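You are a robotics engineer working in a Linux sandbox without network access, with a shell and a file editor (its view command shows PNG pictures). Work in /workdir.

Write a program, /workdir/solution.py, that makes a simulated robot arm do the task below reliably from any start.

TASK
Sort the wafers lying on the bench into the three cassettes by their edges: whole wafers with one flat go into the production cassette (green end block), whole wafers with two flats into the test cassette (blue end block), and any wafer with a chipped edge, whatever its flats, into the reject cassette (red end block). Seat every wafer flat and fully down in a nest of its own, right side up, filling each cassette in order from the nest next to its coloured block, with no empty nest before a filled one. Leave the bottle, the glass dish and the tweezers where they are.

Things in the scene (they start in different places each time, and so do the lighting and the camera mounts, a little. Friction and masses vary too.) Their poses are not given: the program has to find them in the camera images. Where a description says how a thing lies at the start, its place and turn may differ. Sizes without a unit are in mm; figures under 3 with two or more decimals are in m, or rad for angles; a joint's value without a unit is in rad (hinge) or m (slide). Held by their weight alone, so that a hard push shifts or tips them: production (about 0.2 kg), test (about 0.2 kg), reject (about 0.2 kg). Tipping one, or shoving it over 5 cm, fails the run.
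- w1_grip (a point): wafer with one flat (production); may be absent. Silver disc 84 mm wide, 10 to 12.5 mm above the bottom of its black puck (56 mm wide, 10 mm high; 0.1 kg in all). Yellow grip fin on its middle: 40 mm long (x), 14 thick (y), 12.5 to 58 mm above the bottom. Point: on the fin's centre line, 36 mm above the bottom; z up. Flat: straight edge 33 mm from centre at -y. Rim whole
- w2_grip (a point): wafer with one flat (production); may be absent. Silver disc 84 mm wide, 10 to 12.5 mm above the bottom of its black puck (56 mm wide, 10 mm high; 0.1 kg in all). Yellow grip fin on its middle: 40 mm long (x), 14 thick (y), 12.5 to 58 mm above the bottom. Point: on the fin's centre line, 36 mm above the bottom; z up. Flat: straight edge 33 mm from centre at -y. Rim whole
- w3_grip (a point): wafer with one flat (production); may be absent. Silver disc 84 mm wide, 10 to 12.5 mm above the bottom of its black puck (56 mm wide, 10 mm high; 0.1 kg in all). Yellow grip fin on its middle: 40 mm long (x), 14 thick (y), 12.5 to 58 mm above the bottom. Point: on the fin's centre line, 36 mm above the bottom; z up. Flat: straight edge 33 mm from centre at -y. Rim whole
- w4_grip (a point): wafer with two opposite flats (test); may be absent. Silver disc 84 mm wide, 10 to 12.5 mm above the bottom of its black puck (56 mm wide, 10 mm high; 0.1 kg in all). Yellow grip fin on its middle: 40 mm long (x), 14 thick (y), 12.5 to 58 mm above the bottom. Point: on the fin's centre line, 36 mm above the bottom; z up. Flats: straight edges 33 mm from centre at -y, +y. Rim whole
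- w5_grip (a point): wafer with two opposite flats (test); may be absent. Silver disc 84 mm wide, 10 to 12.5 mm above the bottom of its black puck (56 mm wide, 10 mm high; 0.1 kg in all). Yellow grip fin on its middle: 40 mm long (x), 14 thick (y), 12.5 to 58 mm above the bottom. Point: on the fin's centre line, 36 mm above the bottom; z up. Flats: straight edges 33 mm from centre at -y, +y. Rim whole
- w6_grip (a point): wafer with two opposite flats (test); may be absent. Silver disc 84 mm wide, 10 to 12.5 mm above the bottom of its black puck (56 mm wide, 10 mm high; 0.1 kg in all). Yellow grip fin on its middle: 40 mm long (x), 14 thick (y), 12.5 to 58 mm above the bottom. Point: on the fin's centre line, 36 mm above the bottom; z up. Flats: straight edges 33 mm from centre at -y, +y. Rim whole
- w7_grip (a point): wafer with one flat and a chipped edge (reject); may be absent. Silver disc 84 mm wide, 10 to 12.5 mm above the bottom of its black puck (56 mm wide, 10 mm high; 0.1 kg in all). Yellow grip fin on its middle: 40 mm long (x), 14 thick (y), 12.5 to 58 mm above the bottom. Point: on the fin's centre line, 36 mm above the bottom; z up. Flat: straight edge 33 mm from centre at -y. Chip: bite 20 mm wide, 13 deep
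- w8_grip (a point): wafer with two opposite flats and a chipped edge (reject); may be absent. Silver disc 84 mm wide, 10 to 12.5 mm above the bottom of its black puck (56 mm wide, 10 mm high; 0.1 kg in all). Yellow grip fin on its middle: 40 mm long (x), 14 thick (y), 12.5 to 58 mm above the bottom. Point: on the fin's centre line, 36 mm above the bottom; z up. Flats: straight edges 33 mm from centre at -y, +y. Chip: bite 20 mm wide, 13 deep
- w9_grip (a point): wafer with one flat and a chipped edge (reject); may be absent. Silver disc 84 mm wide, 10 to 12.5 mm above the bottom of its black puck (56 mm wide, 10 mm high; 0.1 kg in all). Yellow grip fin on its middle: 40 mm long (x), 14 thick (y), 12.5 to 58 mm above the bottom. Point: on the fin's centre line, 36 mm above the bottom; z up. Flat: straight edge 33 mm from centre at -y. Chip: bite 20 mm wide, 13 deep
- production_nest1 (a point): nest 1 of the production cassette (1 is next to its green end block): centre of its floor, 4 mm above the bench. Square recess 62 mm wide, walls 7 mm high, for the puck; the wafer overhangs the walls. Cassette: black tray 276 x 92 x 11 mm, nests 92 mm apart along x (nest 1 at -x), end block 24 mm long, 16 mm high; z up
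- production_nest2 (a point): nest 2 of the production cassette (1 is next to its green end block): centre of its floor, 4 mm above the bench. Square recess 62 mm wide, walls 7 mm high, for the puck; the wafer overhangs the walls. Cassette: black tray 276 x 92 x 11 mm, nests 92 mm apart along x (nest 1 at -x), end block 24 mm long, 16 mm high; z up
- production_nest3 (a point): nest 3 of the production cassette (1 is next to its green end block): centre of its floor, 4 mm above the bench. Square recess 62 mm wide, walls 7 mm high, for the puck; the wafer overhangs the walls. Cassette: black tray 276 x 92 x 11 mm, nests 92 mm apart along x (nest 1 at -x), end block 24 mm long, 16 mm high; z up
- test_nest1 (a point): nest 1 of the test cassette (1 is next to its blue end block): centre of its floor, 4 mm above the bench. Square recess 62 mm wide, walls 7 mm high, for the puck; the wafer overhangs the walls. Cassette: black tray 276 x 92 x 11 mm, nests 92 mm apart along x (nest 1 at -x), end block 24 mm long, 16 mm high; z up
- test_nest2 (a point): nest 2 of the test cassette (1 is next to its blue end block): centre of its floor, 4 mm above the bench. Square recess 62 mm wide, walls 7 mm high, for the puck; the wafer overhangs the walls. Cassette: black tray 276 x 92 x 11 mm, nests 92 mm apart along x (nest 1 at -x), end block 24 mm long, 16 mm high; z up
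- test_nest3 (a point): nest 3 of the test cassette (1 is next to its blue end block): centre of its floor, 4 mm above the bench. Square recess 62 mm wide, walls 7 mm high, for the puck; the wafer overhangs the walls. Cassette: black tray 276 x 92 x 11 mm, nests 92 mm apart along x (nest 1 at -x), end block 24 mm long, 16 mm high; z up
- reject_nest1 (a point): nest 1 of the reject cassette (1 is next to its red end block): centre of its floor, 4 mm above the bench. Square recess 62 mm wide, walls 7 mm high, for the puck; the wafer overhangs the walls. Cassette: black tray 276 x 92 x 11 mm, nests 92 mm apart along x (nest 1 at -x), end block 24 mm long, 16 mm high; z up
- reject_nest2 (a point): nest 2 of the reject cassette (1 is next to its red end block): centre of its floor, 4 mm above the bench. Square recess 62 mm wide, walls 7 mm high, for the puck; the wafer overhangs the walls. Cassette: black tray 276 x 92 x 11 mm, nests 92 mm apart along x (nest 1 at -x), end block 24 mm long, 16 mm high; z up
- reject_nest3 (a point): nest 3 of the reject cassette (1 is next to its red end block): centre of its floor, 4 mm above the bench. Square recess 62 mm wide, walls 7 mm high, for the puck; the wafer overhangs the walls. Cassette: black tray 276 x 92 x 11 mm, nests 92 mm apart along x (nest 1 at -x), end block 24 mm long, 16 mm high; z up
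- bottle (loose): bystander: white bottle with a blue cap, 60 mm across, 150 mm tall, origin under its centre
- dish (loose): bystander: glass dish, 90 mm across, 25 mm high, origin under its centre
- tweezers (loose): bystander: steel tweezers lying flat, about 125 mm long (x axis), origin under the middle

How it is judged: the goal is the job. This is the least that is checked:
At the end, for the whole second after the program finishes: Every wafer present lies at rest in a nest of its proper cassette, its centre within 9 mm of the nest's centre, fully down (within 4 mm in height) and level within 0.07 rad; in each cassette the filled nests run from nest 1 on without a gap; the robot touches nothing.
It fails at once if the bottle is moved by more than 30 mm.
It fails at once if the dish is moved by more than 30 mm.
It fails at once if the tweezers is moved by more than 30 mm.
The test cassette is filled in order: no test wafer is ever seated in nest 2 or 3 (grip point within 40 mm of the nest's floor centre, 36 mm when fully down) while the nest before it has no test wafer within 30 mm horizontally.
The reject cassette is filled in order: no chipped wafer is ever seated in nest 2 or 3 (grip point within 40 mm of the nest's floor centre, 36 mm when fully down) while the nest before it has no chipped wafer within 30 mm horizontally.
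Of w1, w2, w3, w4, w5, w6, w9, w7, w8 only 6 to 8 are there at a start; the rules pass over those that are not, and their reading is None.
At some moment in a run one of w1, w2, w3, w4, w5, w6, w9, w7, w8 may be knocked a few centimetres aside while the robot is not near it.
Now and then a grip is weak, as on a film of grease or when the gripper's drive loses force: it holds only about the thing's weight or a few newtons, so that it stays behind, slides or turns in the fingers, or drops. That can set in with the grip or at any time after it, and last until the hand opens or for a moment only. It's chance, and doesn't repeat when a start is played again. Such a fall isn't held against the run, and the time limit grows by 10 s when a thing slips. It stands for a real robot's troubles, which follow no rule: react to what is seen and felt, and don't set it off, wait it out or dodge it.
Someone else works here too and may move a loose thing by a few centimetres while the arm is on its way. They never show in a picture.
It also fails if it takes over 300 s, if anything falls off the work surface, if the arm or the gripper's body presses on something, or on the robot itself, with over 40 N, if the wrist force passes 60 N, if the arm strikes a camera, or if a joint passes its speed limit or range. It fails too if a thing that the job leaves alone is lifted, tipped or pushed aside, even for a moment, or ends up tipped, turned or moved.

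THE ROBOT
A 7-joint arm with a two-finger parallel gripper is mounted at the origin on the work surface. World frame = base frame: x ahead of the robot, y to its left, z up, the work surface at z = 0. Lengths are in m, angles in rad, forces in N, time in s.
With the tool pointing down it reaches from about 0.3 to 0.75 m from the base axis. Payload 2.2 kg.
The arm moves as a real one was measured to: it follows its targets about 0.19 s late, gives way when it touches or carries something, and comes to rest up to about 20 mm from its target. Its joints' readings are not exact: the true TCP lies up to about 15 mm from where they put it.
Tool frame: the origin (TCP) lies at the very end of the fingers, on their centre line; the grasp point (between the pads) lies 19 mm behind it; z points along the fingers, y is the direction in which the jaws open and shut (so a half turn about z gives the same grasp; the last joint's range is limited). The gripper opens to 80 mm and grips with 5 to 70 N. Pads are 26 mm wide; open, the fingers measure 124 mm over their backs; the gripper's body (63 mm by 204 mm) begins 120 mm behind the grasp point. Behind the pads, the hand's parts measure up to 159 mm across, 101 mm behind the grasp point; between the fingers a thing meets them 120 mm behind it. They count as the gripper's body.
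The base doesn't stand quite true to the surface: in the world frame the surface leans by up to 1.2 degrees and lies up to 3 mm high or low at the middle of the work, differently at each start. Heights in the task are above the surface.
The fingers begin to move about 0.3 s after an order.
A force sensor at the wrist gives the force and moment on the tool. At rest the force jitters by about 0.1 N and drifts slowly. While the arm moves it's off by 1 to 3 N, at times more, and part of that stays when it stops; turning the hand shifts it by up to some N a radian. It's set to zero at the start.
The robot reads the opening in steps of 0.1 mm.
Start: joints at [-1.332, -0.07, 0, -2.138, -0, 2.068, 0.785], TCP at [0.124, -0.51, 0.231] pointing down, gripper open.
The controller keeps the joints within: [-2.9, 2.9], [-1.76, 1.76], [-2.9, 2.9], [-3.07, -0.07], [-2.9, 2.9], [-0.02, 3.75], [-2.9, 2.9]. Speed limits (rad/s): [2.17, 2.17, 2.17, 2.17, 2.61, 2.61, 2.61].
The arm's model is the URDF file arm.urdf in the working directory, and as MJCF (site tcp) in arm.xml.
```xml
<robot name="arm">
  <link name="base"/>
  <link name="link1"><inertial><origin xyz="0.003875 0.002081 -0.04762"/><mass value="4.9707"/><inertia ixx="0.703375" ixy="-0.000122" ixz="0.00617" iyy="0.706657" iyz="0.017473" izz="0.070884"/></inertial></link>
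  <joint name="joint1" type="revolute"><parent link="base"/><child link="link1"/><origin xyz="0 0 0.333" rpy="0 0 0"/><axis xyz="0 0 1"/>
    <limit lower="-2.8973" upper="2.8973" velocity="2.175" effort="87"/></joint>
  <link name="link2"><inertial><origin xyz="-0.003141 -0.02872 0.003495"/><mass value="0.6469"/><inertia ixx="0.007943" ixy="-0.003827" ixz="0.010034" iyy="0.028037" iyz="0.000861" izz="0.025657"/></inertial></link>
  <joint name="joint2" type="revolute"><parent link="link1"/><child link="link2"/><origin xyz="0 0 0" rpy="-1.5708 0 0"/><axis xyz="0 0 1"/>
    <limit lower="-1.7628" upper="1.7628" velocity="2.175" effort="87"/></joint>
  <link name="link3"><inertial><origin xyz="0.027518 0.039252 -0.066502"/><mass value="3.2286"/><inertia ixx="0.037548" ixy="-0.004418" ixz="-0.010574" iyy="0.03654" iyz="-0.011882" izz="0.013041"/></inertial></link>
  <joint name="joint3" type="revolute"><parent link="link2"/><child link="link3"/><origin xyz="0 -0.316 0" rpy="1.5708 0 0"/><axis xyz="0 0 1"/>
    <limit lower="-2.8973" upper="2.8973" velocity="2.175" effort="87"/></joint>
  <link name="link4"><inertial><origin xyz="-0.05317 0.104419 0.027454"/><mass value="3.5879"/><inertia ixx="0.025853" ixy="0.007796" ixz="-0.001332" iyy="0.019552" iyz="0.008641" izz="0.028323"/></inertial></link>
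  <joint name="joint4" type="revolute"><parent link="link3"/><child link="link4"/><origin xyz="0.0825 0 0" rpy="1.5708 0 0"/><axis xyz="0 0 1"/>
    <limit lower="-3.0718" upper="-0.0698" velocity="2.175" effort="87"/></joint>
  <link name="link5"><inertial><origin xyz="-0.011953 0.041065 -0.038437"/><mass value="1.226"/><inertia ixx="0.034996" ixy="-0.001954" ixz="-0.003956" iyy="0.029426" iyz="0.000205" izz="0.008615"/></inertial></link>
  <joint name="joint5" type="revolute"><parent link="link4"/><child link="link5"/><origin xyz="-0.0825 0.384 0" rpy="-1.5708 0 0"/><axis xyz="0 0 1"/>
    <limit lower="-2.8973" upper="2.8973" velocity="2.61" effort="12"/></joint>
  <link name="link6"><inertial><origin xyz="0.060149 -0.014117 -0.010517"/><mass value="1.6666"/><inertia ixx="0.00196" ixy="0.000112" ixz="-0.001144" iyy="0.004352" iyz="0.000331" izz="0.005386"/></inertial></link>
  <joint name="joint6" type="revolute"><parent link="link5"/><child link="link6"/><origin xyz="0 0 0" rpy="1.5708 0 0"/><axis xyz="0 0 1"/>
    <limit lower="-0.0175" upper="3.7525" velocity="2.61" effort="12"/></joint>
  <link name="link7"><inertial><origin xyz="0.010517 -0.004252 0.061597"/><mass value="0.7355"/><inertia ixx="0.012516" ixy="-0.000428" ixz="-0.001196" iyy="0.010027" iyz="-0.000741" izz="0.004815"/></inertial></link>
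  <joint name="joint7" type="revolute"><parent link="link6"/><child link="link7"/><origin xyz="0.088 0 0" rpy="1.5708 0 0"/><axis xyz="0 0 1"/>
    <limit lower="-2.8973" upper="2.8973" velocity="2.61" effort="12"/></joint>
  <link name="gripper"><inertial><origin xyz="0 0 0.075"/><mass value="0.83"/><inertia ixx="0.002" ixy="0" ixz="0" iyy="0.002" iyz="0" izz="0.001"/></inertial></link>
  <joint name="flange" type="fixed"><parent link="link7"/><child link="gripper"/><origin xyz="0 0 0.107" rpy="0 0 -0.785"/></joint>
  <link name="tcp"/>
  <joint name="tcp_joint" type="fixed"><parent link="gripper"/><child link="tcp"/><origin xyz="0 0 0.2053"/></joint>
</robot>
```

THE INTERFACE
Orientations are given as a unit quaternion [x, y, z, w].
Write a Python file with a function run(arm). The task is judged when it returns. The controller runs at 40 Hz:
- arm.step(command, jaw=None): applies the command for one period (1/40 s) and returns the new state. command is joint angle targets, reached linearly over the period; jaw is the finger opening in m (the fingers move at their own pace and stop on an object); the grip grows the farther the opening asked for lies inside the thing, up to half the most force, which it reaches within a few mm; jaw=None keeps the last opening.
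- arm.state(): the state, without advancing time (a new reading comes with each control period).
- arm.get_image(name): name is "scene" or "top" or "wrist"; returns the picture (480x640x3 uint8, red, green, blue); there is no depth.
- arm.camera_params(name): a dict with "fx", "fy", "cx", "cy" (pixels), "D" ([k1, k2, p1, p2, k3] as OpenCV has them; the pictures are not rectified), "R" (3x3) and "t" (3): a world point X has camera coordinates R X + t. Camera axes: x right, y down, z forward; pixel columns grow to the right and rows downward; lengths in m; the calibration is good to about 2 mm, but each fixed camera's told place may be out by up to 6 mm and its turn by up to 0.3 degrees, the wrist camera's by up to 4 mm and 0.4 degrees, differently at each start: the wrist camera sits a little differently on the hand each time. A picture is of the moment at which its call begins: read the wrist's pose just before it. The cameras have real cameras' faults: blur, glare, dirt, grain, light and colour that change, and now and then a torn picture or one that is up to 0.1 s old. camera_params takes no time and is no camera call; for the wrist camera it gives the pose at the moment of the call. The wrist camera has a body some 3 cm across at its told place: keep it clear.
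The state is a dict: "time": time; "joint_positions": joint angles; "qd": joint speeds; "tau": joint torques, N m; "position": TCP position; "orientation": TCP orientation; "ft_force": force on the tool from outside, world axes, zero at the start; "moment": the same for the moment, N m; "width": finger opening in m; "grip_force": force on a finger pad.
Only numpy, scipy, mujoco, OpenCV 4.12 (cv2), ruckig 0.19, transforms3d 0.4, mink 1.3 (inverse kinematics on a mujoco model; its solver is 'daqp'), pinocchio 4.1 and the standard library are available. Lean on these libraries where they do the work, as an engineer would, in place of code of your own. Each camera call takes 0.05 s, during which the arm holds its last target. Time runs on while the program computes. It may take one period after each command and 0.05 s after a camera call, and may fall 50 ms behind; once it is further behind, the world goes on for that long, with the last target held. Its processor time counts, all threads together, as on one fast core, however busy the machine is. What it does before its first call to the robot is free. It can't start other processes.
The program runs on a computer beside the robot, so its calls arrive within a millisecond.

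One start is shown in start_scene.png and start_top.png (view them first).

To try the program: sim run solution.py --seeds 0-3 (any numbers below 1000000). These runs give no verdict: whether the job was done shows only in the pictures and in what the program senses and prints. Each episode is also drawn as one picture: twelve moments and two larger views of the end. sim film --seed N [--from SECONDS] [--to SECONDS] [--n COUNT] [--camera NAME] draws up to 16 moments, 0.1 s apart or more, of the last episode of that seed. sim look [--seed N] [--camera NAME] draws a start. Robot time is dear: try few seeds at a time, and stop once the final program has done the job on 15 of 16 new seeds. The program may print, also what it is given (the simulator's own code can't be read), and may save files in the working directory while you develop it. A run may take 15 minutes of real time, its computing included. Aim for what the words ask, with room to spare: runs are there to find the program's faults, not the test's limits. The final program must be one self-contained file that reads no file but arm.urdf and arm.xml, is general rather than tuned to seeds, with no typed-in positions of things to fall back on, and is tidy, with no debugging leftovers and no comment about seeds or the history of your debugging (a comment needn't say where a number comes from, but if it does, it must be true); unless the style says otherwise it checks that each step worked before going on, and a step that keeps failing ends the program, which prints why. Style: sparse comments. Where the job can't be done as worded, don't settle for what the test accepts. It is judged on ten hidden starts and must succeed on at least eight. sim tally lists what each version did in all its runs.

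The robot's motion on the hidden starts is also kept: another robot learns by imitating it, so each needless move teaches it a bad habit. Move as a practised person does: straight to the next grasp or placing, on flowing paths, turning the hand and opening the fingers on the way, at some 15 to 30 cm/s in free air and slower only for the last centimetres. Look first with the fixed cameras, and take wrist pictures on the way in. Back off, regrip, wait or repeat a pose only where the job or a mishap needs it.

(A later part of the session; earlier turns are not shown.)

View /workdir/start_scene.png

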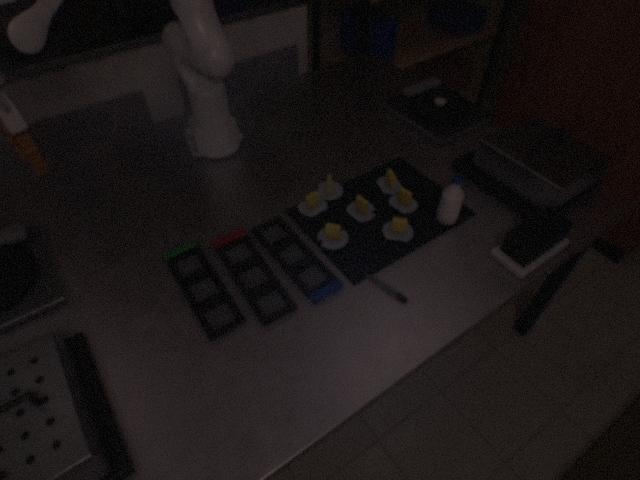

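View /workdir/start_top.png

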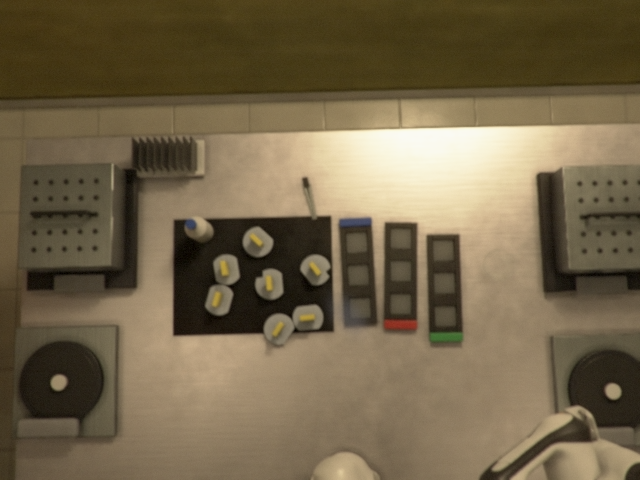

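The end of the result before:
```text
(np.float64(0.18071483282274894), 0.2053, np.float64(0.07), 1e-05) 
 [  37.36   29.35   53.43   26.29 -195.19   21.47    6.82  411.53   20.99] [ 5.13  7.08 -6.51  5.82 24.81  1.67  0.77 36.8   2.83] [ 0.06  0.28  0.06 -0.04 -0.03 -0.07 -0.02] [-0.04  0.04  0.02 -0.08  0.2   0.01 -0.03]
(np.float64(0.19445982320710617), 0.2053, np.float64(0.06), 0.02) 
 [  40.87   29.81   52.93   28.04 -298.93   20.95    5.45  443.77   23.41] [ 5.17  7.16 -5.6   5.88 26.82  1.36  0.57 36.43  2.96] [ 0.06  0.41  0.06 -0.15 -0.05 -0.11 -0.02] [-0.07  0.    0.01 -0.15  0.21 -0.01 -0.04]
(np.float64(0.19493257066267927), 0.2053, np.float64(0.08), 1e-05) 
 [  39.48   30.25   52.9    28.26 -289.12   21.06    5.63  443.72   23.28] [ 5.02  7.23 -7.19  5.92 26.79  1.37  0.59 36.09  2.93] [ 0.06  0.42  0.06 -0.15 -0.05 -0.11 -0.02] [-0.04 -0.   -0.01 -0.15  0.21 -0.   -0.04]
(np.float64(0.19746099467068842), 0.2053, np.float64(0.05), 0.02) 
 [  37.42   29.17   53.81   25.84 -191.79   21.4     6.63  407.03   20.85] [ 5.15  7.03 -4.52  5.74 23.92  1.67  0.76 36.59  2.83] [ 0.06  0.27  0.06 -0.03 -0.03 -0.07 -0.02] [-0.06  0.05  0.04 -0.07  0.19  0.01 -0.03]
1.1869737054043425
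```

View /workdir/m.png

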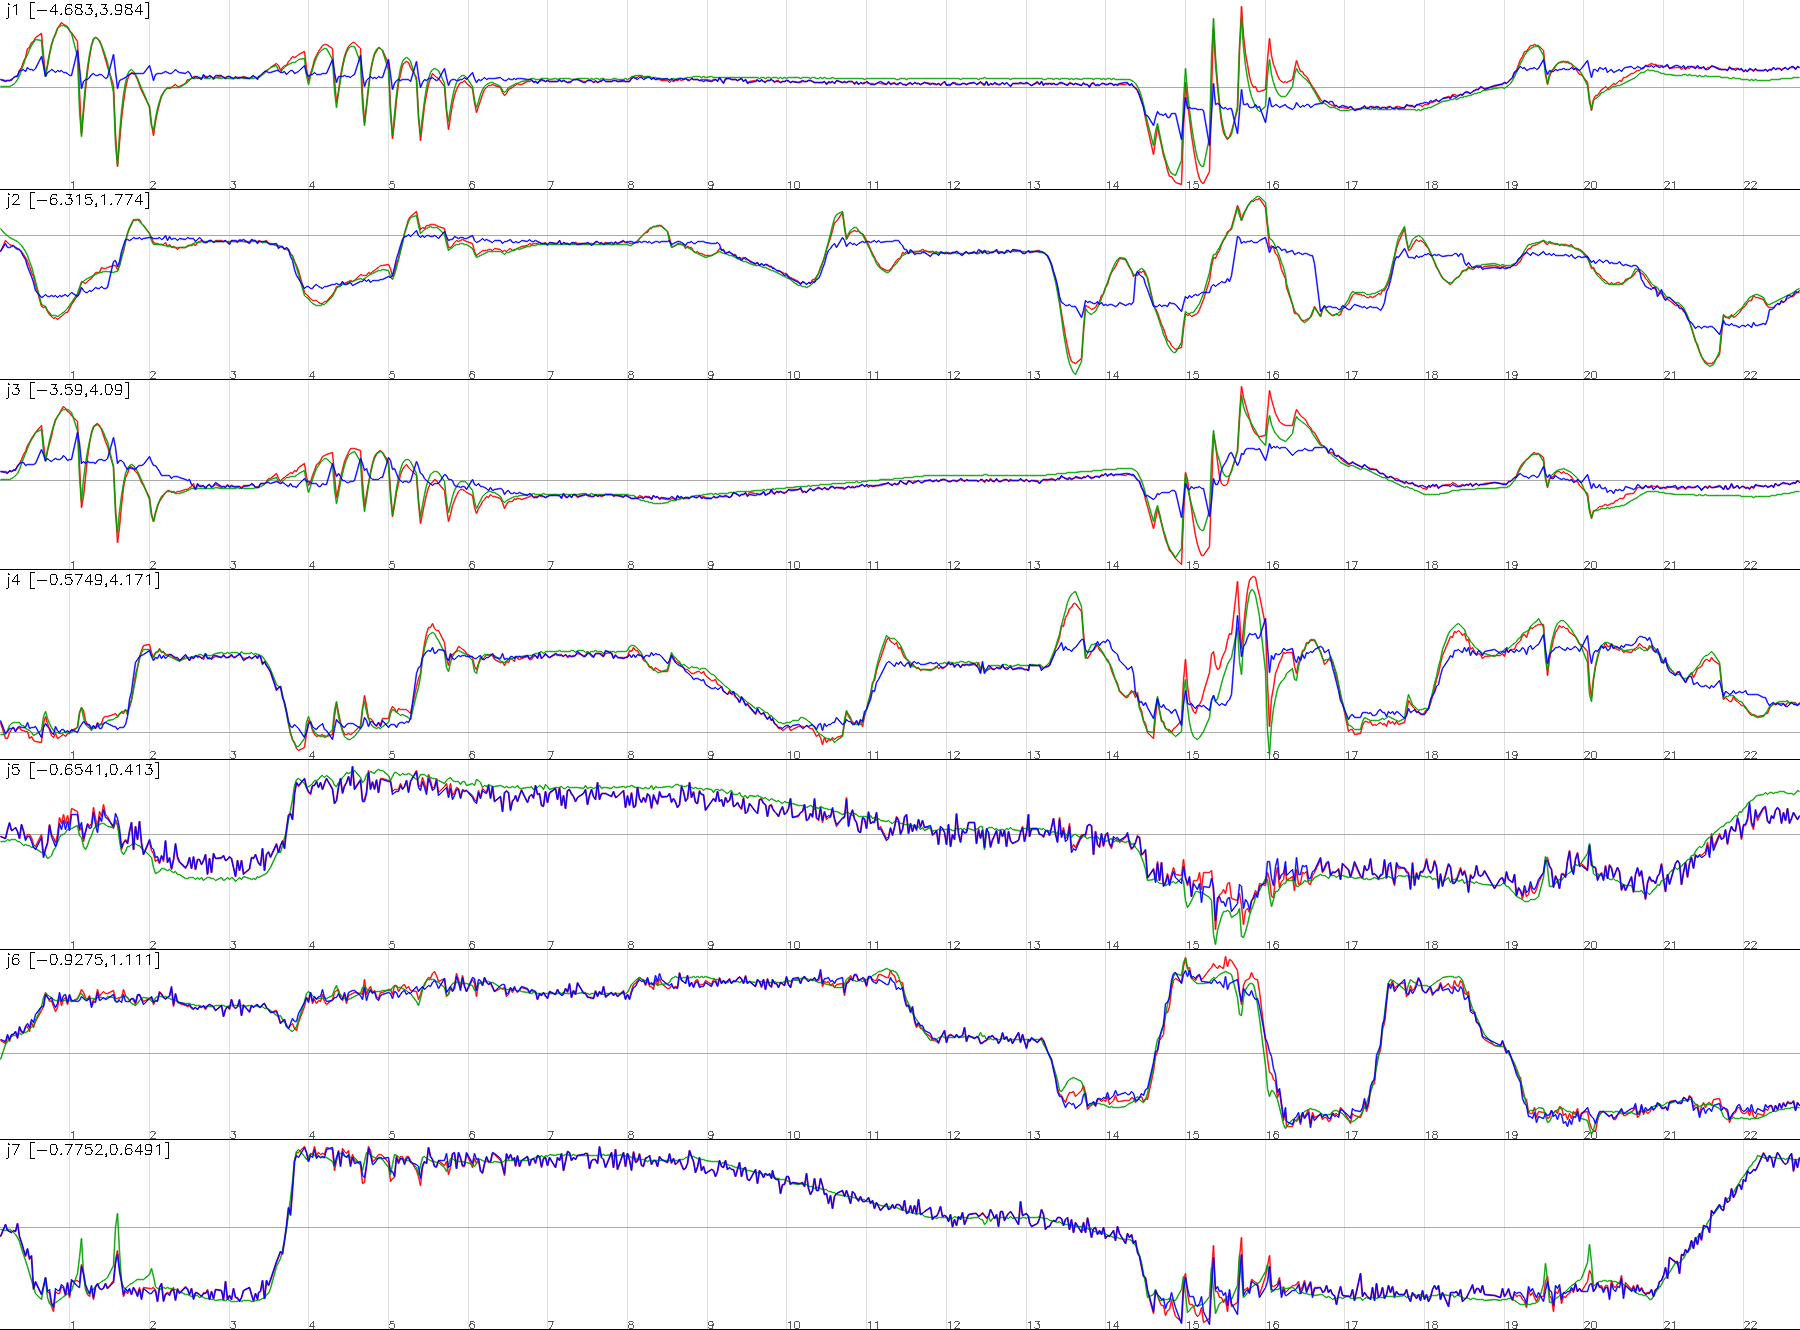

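```bash
cd /workdir; cat > m.py <<'E'
import pickle,glob,cv2,numpy as np,os
d=pickle.load(open('data/p1_181714.pkl','rb'))
P=[p for p in d['pics'] if p[0]=='wrist']
t=[]
for i,x,y in ((7,270,70),(7,20,30),(45,100,0),(13,0,0),(52,80,20),(25,150,130)):
    im=P[i][3][y:y+240,x:x+320,::-1]; im=(255*np.clip(im/170,0,1)**.7).astype(np.uint8); t.append(cv2.resize(im,None,fx=3,fy=3,interpolation=cv2.INTER_CUBIC))
cv2.imwrite('m.png',np.vstack([np.hstack(t[i:i+2]) for i in range(0,6,2)]))
E
python3 m.py
```

View /workdir/m.png

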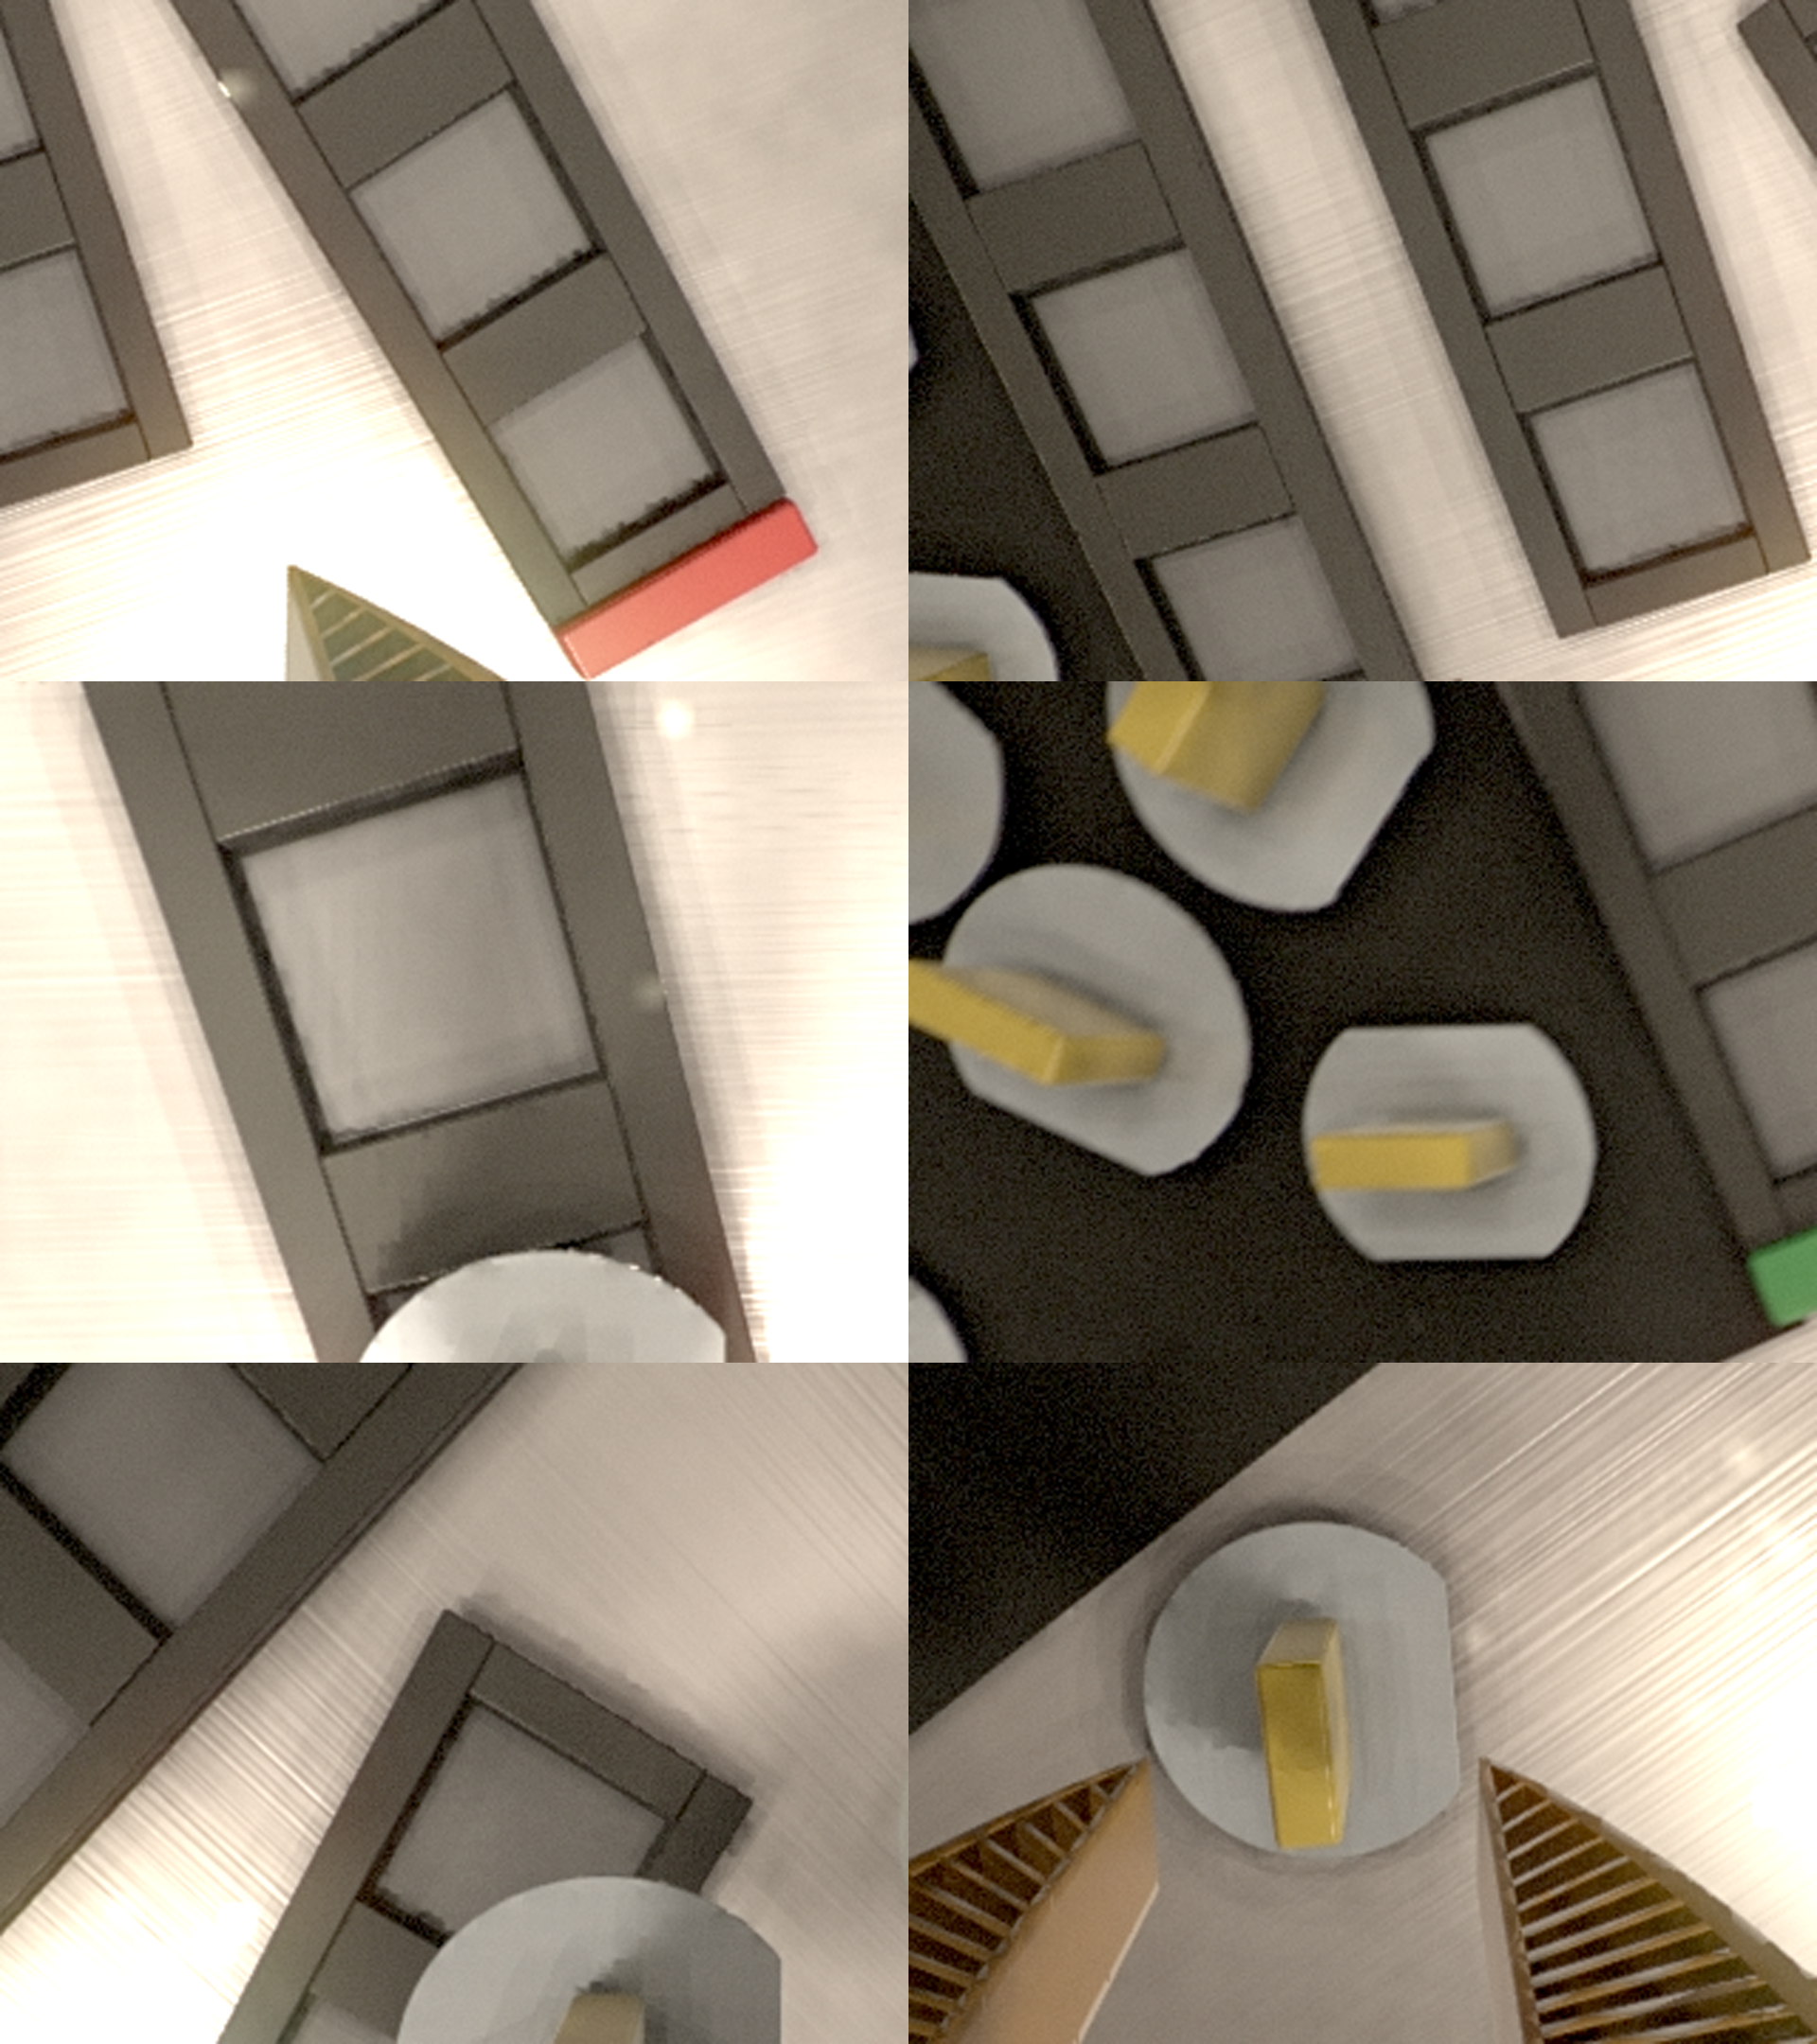

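```bash
cd /workdir; cat > id.py <<'E'
import pickle,numpy as np,mujoco,sys
from plot import plot
np.set_printoptions(precision=2,suppress=True,linewidth=170)
m=mujoco.MjModel.from_xml_path('arm.xml');D=mujoco.MjData(m)
for fn in sys.argv[1:]:
 d=pickle.load(open(fn,'rb'));S=d['steps']
 c=np.array([s[0] for s in S]);g=lambda k:np.array([s[2][k] for s in S])
 t,q,qd,tau=g('time'),g('joint_positions'),g('qd'),g('tau')
 tt=np.c_[t-.025+1e-6,t].ravel();cc=np.stack([np.vstack([q[:1],c[:-1]]),c],1).reshape(-1,7)
 G=[];J=[];MA=[]
 qdd=np.gradient(qd,t,axis=0)
 for a,v,ac in zip(q,qd,qdd):
    D.qpos[:]=a;D.qvel[:]=v;mujoco.mj_forward(m,D);G.append(D.qfrc_bias.copy())
    r=np.zeros(7);mujoco.mj_mulM(m,D,r,ac);MA.append(r)
    j=np.zeros((6,7));mujoco.mj_jacBody(m,D,j[:3],j[3:],8);J.append(j)
 G0=[]
 for a in q: D.qpos[:]=a;D.qvel[:]=0;mujoco.mj_forward(m,D);G0.append(D.qfrc_bias.copy())
 y=tau-np.array(G);MA=np.array(MA);N=len(t);J=np.array(J);C=np.array(G)-G0
 Jt=np.einsum('nij,nik->njk',J[:,:3],J[:,:3]);Jr=np.einsum('nij,nik->njk',J[:,3:],J[:,3:]);best=[]
 for dl in np.arange(0.02,.12,.004):
    e=np.stack([np.interp(t-dl,tt,cc[:,j]) for j in range(7)],1)-q
    mv=lambda M,v:np.einsum('njk,nk->nj',M,v)
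    A=np.stack([e*[40,30,50,25,35,25,10],mv(Jt,e),mv(Jr,e),-qd*[4,6,5,5,3,2,1],-mv(Jt,qd),-mv(Jr,qd),C],2)
    A=np.concatenate([A,np.tile(np.eye(7),(N,1,1))],2).reshape(N*7,-1)
    x=np.linalg.lstsq(A,y.ravel())[0];best.append((np.std(A@x-y.ravel()),dl,x))
 b=min(best,key=lambda b:b[0]);print(fn,'%.3f delay %.3f'%b[:2],b[2][:7],b[2][7:])
 r=y-MA-b[2][7:]-J[:,2]*(g('grip_force')>5)[:,None]*.98
 for j in (0,1,2,3,5,6):
    k=(abs(qd[:,j])>.01)&(abs(qdd).max(1)<2.5)
    A=np.c_[np.sign(qd[:,j]),qd[:,j],np.ones(N),J[:,2,j]*(j in(1,3)),np.sign(qd[:,j])*np.exp(-abs(qd[:,j])/.05)]
    if k.sum()>20: x=np.linalg.lstsq(A[k],r[k,j])[0];print('  j',j+1,k.sum(),'F,visc,const,load,strib',x,'%.2f'%np.std(A[k]@x-r[k,j]))
E
python3 id.py data/p1_181714.pkl
```

```text
data/p1_181714.pkl 0.143 delay 0.076 [  0.91 432.54  20.07   1.07  39.42   2.45  -1.11] [ 0.06  0.32  0.06 -0.17  0.01 -0.09 -0.  ]
  j 1 266 F,visc,const,load,strib [ 0.92 -0.1  -0.27  0.   -0.12] 0.30
  j 2 399 F,visc,const,load,strib [1.14 0.11 0.39 4.36 0.07] 0.15
  j 3 39 F,visc,const,load,strib [  3.68 -34.1    0.19   0.    -3.06] 0.35
  j 4 390 F,visc,const,load,strib [ 0.96 -0.32  0.86  0.87 -0.09] 0.12
  j 6 376 F,visc,const,load,strib [ 0.8  -0.31  0.08  0.   -0.18] 0.11
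  j 7 280 F,visc,const,load,strib [0.52 0.01 0.02 0.   0.01] 0.05
```

```bash
cd /workdir; cat > id2.py <<'E'
import pickle,numpy as np,mujoco,sys
from plot import plot
np.set_printoptions(precision=2,suppress=True,linewidth=170)
m=mujoco.MjModel.from_xml_path('arm.xml');D=mujoco.MjData(m)
d=pickle.load(open(sys.argv[1],'rb'));S=d['steps']
c=np.array([s[0] for s in S]);g=lambda k:np.array([s[2][k] for s in S])
t,q,qd,tau=g('time'),g('joint_positions'),g('qd'),g('tau');N=len(t)
tt=np.c_[t-.025+1e-6,t].ravel();cc=np.stack([np.vstack([q[:1],c[:-1]]),c],1).reshape(-1,7)
for o in (.31,.25,.2053,.15,.1):
 G=[];J=[]
 for a in q:
    D.qpos[:]=a;mujoco.mj_forward(m,D);G.append(D.qfrc_bias.copy())
    j=np.zeros((6,7));mujoco.mj_jac(m,D,j[:3],j[3:],D.site_xpos[0]-o*D.site_xmat[0].reshape(3,3)[:,2],8);J.append(j)
 G=np.array(G);y=tau-G;J=np.array(J)
 Jt=np.einsum('nij,nik->njk',J[:,:3],J[:,:3]);Jr=np.einsum('nij,nik->njk',J[:,3:],J[:,3:]);best=[]
 for dl in np.arange(0.02,.12,.002):
    e=np.stack([np.interp(t-dl,tt,cc[:,j]) for j in range(7)],1)-q
    mv=lambda M,v:np.einsum('njk,nk->nj',M,v)[...,None];dg=lambda v:v[...,None]*np.eye(7)
    A=np.concatenate([dg(e),mv(Jt,e),mv(Jr,e),-dg(qd),-mv(Jt,qd),-mv(Jr,qd),dg(np.ones((N,7))),dg(G)[...,[1,3,5]]],2).reshape(N*7,-1)
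    x=np.linalg.lstsq(A,y.ravel())[0];best.append((np.std(A@x-y.ravel()),dl,x,(A@x).reshape(N,7)-y))
 b=min(best,key=lambda b:b[0]);print(o,'%.3f delay %.3f'%b[:2],b[2][:9],b[2][9:18],b[2][18:],b[3].std(0))
E
python3 id2.py data/p1_181714.pkl
```

```text
0.31 0.186 delay 0.074 [ 39.83  20.05  52.77  39.61 108.76  14.84   6.91 371.88  19.59] [ 5.26  5.88  5.    7.57 31.84  0.36  0.79 31.95  2.52] [ 0.03  0.67  0.05  0.6   0.03 -3.39 -0.01  0.02 -0.03  1.43] [0.2  0.14 0.18 0.12 0.12 0.35 0.05]
0.25 0.133 delay 0.074 [ 39.04  25.15  51.89  32.08 -77.21  19.03   6.06 397.28  20.87] [ 5.21  6.31  4.43  6.62 11.89  1.15  0.7  34.53  2.68] [ 0.04  0.5   0.05  0.12 -0.01 -1.78 -0.02  0.01 -0.01  0.73] [0.2  0.1  0.18 0.08 0.08 0.16 0.06]
0.2053 0.123 delay 0.074 [  39.91   30.67   51.44   26.64 -194.06   21.5     6.06  396.37   20.74] [ 5.35  6.85  4.28  5.8  -3.    1.67  0.7  34.49  2.65] [ 0.05  0.46  0.06 -0.18 -0.03 -0.57 -0.01  0.01  0.    0.21] [0.21 0.1  0.19 0.07 0.07 0.06 0.06]
0.15 0.155 delay 0.074 [  42.45   38.36   51.33   21.21 -301.71   23.3     6.81  372.66   19.37] [  5.7    7.66   4.49   4.85 -20.5    2.14   0.78  32.13   2.44] [ 0.06  0.52  0.07 -0.43 -0.06  0.71 -0.01  0.01  0.02 -0.34] [0.23 0.13 0.22 0.13 0.1  0.14 0.05]
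0.1 0.203 delay 0.074 [  45.72   45.08   51.63   18.14 -364.46   23.72    7.99  334.77   17.31] [  6.15   8.41   5.     4.19 -35.23   2.36   0.91  28.26   2.14] [ 0.06  0.66  0.08 -0.49 -0.07  1.59 -0.01  0.02  0.02 -0.72] [0.27 0.15 0.26 0.23 0.13 0.24 0.05]
```

```bash
cd /workdir; mkdir -p src; cat > src/a_head.py <<'E'
"""Sorts wafers into the production, test and reject cassettes by their edges.

The top camera gives the layout. On the way in, edge models fitted to wrist pictures
classify each wafer and locate wafer and nest relative to the hand.
"""
from collections import deque, namedtuple
from itertools import product

import cv2
import mink
import mujoco
import numpy as np
import ruckig
from scipy.ndimage import maximum_filter1d, uniform_filter1d
from scipy.spatial.transform import Rotation

DT = 1 / 40
UP = np.array([0.0, 0.0, 1.0])
DOWN = np.diag([1.0, -1.0, -1.0])

E
cat > src/c_util.py <<'E'

class Failure(Exception):
    pass


def rot_z(angle):
    c, s = np.cos(angle), np.sin(angle)
    return np.array([[c, -s, 0], [s, c, 0], [0, 0, 1.0]])


def yaw_of(R):
    return np.arctan2(R[1, 0], R[0, 0])


def wrap(angle, period=2 * np.pi):
    return (angle + period / 2) % period - period / 2


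def apart(a, b):
    return np.hypot(a[0] - b[0], a[1] - b[1])

E
cat > src/d_motion.py <<'E'

class Profile:
    """Jerk-limited motion towards a goal that may change at any time."""

    def __init__(self, start, speed, acceleration, jerk):
        n = len(start)
        self.otg, self.inp, self.out = ruckig.Ruckig(n, DT), ruckig.InputParameter(n), ruckig.OutputParameter(n)
        self.inp.current_position = self.inp.target_position = list(start)
        self.inp.max_velocity, self.inp.max_acceleration, self.inp.max_jerk = speed, acceleration, jerk
        self.inp.synchronization = ruckig.Synchronization.Phase
        self.remaining = 0.0

    @property
    def position(self):
        return np.array(self.inp.current_position)

    def advance(self):
        self.otg.update(self.inp, self.out)
        self.out.pass_to_input(self.inp)
        self.remaining = max(0.0, self.out.trajectory.duration - self.out.time)
        return self.position


class Robot:
    """Follows a smooth tool path, making up for the arm's lag, softness and joint friction."""

    # Fitted to the arm's logged joint torques.
    JOINT_K, TOOL_K = np.array([40, 30, 50, 26, 35, 22, 6.0]), np.array([400.0] * 3 + [20.0] * 3)
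    JOINT_D, TOOL_D = np.array([5, 6.8, 5, 5.8, 3, 1.7, 0.7]), np.array([35.0] * 3 + [2.6] * 3)
    FRICTION = np.array([0.8, 1.15, 0.9, 0.9, 0.7, 0.7, 0.5])
    DELAY = 4
    SAG = 2.3
    STEERED = [0, 1, 3, 5, 6]
    P = dict(fc=0.85, lam=6.0, v0=0.01, ki=1.5, kp=0.2, cap=1.0)

    def __init__(self, arm, model):
        self.arm, self.model = arm, model
        self.state = arm.state()
        q = np.array(self.state["joint_positions"])
        self.config = mink.Configuration(model, q)
        self.reach = mink.FrameTask("tcp", "site", 1.0, 1.0)
        self.elbow = mink.PostureTask(model, cost=[0, 0, 0.1, 0, 0, 0, 0])
        self.elbow.set_target(q)
        self.limits = [mink.ConfigurationLimit(model, min_distance_from_limits=0.08)]
        self.glide = Profile([*self.position[:2], yaw_of(self.rotation), 0, 0], [0.24, 0.28, 1.3, 0.5, 0.5],
                             [0.6, 0.6, 3.0, 1.5, 1.5], [3.0, 3.0, 15.0, 8.0, 8.0])
        self.lift = Profile(self.position[2:], [0.2], [0.7], [4.0])
        self.path = deque([q] * (self.DELAY + 3), maxlen=self.DELAY + 3)
        self.clock = self.time
        self.bias = np.zeros(7)
        self.load = 0.0
        self.touching = False
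        self.jaw = None
        self.forces = deque([np.zeros(3)], maxlen=14)
        self.velocity = np.zeros(3)
        self.spin = 0.0

    @property
    def time(self):
        return self.state["time"]

    @property
    def position(self):
        return np.array(self.state["position"])

    @property
    def rotation(self):
        return Rotation.from_quat(self.state["orientation"]).as_matrix()

    @property
    def yaw(self):
        return self.glide.position[2]

    def head_for(self, xy, yaw, lean=(0.0, 0.0)):
        self.glide.inp.target_position = [xy[0], xy[1], yaw, *lean]

    def set_height(self, z, speed=0.2):
        self.lift.inp.target_position, self.lift.inp.max_velocity = [z], [speed]

    def extend_path(self):
        x, y, yaw, *lean = self.glide.advance()
        R = Rotation.from_rotvec([*lean, 0]).as_matrix() @ rot_z(yaw) @ DOWN
        tcp = np.array([x, y, self.lift.advance()[0]])
        self.reach.set_target(mink.SE3.from_rotation_and_translation(mink.SO3.from_matrix(R), tcp))
        speeds = mink.solve_ik(self.config, [self.reach, self.elbow], DT, "daqp", 1e-6, limits=self.limits)
        self.config.integrate_inplace(speeds, DT)
        self.path.append(self.config.q)

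    def step(self, before_picture=False):
        """One control period. A picture freezes the target for two more, so it leads by one."""
        for _ in range(int(np.clip(round((self.time - self.clock) / DT), 1, 4))):
            self.extend_path()
        self.clock = self.time
        q, ahead, behind = self.path[-2], self.path[-1], self.path[-3]
        speed, acceleration = (ahead - behind) / (2 * DT), (ahead - 2 * q + behind) / DT ** 2

        data = self.config.data
        flange, tool, inertia = np.zeros((6, 7)), np.zeros((6, 7)), np.zeros(7)
        mujoco.mj_forward(self.model, data)
        mujoco.mj_jacBody(self.model, data, flange[:3], flange[3:], self.model.body("gripper").id)
        mujoco.mj_jacSite(self.model, data, tool[:3], tool[3:], 0)
        mujoco.mj_mulM(self.model, data, inertia, acceleration)
        stiffness = np.diag(self.JOINT_K) + flange.T * self.TOOL_K @ flange
        damping = np.diag(self.JOINT_D) + flange.T * self.TOOL_D @ flange

        # Joints 3 and 5 mostly stand still in their friction; the others make up for them.
        weighted = tool * np.array([1, 1, 1, 0.1, 0.1, 0.1])[:, None]
        miss = weighted @ (self.path[-2 - self.DELAY] - self.state["joint_positions"])
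        error = np.zeros(7)
        P = self.P
        if not self.touching:
            error[self.STEERED] = np.linalg.lstsq(weighted[:, self.STEERED], miss, rcond=None)[0]
        pull = np.clip(stiffness @ error, -P['cap'] * self.FRICTION, P['cap'] * self.FRICTION) * (error != 0)
        self.bias = np.clip(self.bias + P['ki'] * DT * pull, -1.5 * self.FRICTION, 1.5 * self.FRICTION)
        torque = (inertia + damping @ speed + (self.SAG + self.load) * flange[2] + self.bias + P['kp'] * pull
                  + P['fc'] * self.FRICTION * np.tanh((speed + P['lam'] * error) / P['v0']))
        command = q + np.linalg.solve(stiffness, torque) + before_picture * DT * speed
        self.state = self.arm.step(np.clip(command, *(self.model.jnt_range.T + [[0.03], [-0.03]])), self.jaw)
        self.forces.append(np.array(self.state["ft_force"]))
        twist = tool @ self.state["qd"]
        self.velocity, self.spin = twist[:3], twist[5]

E
cat > sur.py <<'E'
exec(''.join(open(f'src/{n}.py').read() for n in('a_head','c_util','d_motion')))
import sys
from multiprocessing import Pool
class Sur:
    def __init__(s,seed):
        r=s.r=np.random.default_rng(seed)
        s.m=m=mujoco.MjModel.from_xml_path('arm.xml');m.opt.timestep=.0025;m.opt.gravity[:]=0;m.opt.noslip_iterations=3
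        m.dof_frictionloss[:]=Robot.FRICTION*r.uniform(.72,1.25,7);m.dof_solimp[:,:2]=.999;m.dof_solref[:,0]=.006
        s.d=mujoco.MjData(m);s.d.qpos[:]=[-1.332,-.0665,0,-2.1385,0,2.068,.785];mujoco.mj_forward(m,s.d)
        s.c=s.d.qpos.copy();s.buf=deque([s.c]*int(r.uniform(.06,.088)/.0025));s.f=np.r_[r.normal(0,.6,2),-r.uniform(1.3,3.3)];s.k=r.uniform(.92,1.08);s.dd=r.uniform(.95,1.05)*s.k
    def state(s):
        d=s.d;return dict(time=d.time,joint_positions=d.qpos+s.r.normal(0,2e-5,7),qd=d.qvel+s.r.normal(0,6e-4,7),position=d.site_xpos[0].copy(),orientation=Rotation.from_matrix(d.site_xmat[0].reshape(3,3)).as_quat(),ft_force=np.zeros(3))
    def step(s,c,jaw=None):
        J=np.zeros((6,7));mujoco.mj_jacBody(s.m,s.d,J[:3],J[3:],8)
        K=s.k*(np.diag(Robot.JOINT_K)+J.T*Robot.TOOL_K@J);D=s.dd*(np.diag(Robot.JOINT_D)+J.T*Robot.TOOL_D@J);g=J[:3].T@s.f
        for i in range(10):
            s.buf.append(s.c+(c-s.c)*(i+1)/10);s.d.qfrc_applied[:]=K@(s.buf.popleft()-s.d.qpos)-D@s.d.qvel+g;mujoco.mj_step(s.m,s.d)
        s.c=c;return s.state()
def trial(a):
    seed,P=a;Robot.P=P;s=Sur(seed);R=Robot(s,mujoco.MjModel.from_xml_path('arm.xml'));r=np.random.default_rng(seed);E=[];log=[]
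    def st(pic=False):
        R.step(pic)
        if pic: s.step(s.c);R.state=s.step(s.c)
        log.append((R.time,*np.clip(R.position[:2]-g,-.005,.005),R.position[2],np.linalg.norm(R.velocity),*R.bias))
    for k in range(6):
        g=np.array([r.uniform(.38,.68),r.uniform(.05,.4)*(-1)**k]);yaw=r.uniform(-1,1);R.head_for(g,yaw);n=0
        while n<2 or R.glide.remaining>.45: n+=1;st(n%8==0)
        R.set_height(.05,.12)
        for i in range(22):
            if i in(0,6): g=g+r.normal(0,.003 if i==0 else .001,2);R.head_for(g,yaw)
            st(i%6==5)
        R.set_height(.03,.04)
        for i in range(26):
            st()
            if i>10:E.append(apart(R.position,g))
        for i in range(12): st()
        R.set_height(.11)
        for i in range(14): st()
    return np.array(E),np.array(log)
if __name__=='__main__':
    pool=Pool(4);P=dict(Robot.P)
    def ev(P):
        E=np.concatenate([e for e,_ in pool.map(trial,[(s,P) for s in range(12)])])*1e3;return np.sqrt(np.mean(E**2)),np.percentile(E,95),E.max()
    best=ev(P);print(best)
    for it in range(2):
      for k,vs in dict(fc=(.6,.75,.85,1),lam=(2,4,8,16,30),v0=(.003,.01,.02,.04),ki=(.5,1,2,3,5),kp=(-.2,0,.2,.5),cap=(.3,.6,1,2)).items():
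        for v in vs:
            e=ev({**P,k:v})
            if e[0]<best[0]:best=e;P[k]=v
        print(P,np.round(best,2),flush=True)
    from plot import plot
    _,L=trial((0,P));plot(L[:,0],[('xy',L[:,1:3]),('z',L[:,3]),('v',L[:,4]),('bias',L[:,5:])])
E
time OMP_NUM_THREADS=1 python3 sur.py
```

View /workdir/m.png

```text
(np.float64(1.2105461495160685), np.float64(1.9245413028397622), np.float64(2.402324359577221))
{'fc': 1, 'lam': 6.0, 'v0': 0.01, 'ki': 1.5, 'kp': 0.2, 'cap': 1.0} [1.09 1.67 2.45]
{'fc': 1, 'lam': 8, 'v0': 0.01, 'ki': 1.5, 'kp': 0.2, 'cap': 1.0} [1.01 1.58 2.32]
{'fc': 1, 'lam': 8, 'v0': 0.003, 'ki': 1.5, 'kp': 0.2, 'cap': 1.0} [0.97 1.61 2.24]
{'fc': 1, 'lam': 8, 'v0': 0.003, 'ki': 3, 'kp': 0.2, 'cap': 1.0} [0.54 1.04 2.11]
{'fc': 1, 'lam': 8, 'v0': 0.003, 'ki': 3, 'kp': 0.2, 'cap': 1.0} [0.54 1.04 2.11]
{'fc': 1, 'lam': 8, 'v0': 0.003, 'ki': 3, 'kp': 0.2, 'cap': 2} [0.54 1.03 2.11]
{'fc': 1, 'lam': 8, 'v0': 0.003, 'ki': 3, 'kp': 0.2, 'cap': 2} [0.54 1.03 2.11]
{'fc': 1, 'lam': 8, 'v0': 0.003, 'ki': 3, 'kp': 0.2, 'cap': 2} [0.54 1.03 2.11]
{'fc': 1, 'lam': 8, 'v0': 0.003, 'ki': 3, 'kp': 0.2, 'cap': 2} [0.54 1.03 2.11]
{'fc': 1, 'lam': 8, 'v0': 0.003, 'ki': 3, 'kp': 0.2, 'cap': 2} [0.54 1.03 2.11]
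{'fc': 1, 'lam': 8, 'v0': 0.003, 'ki': 3, 'kp': 0.2, 'cap': 2} [0.54 1.03 2.11]
{'fc': 1, 'lam': 8, 'v0': 0.003, 'ki': 3, 'kp': 0.2, 'cap': 2} [0.54 1.03 2.11]

real	1m41.147s
user	6m13.954s
sys	0m0.610s
```

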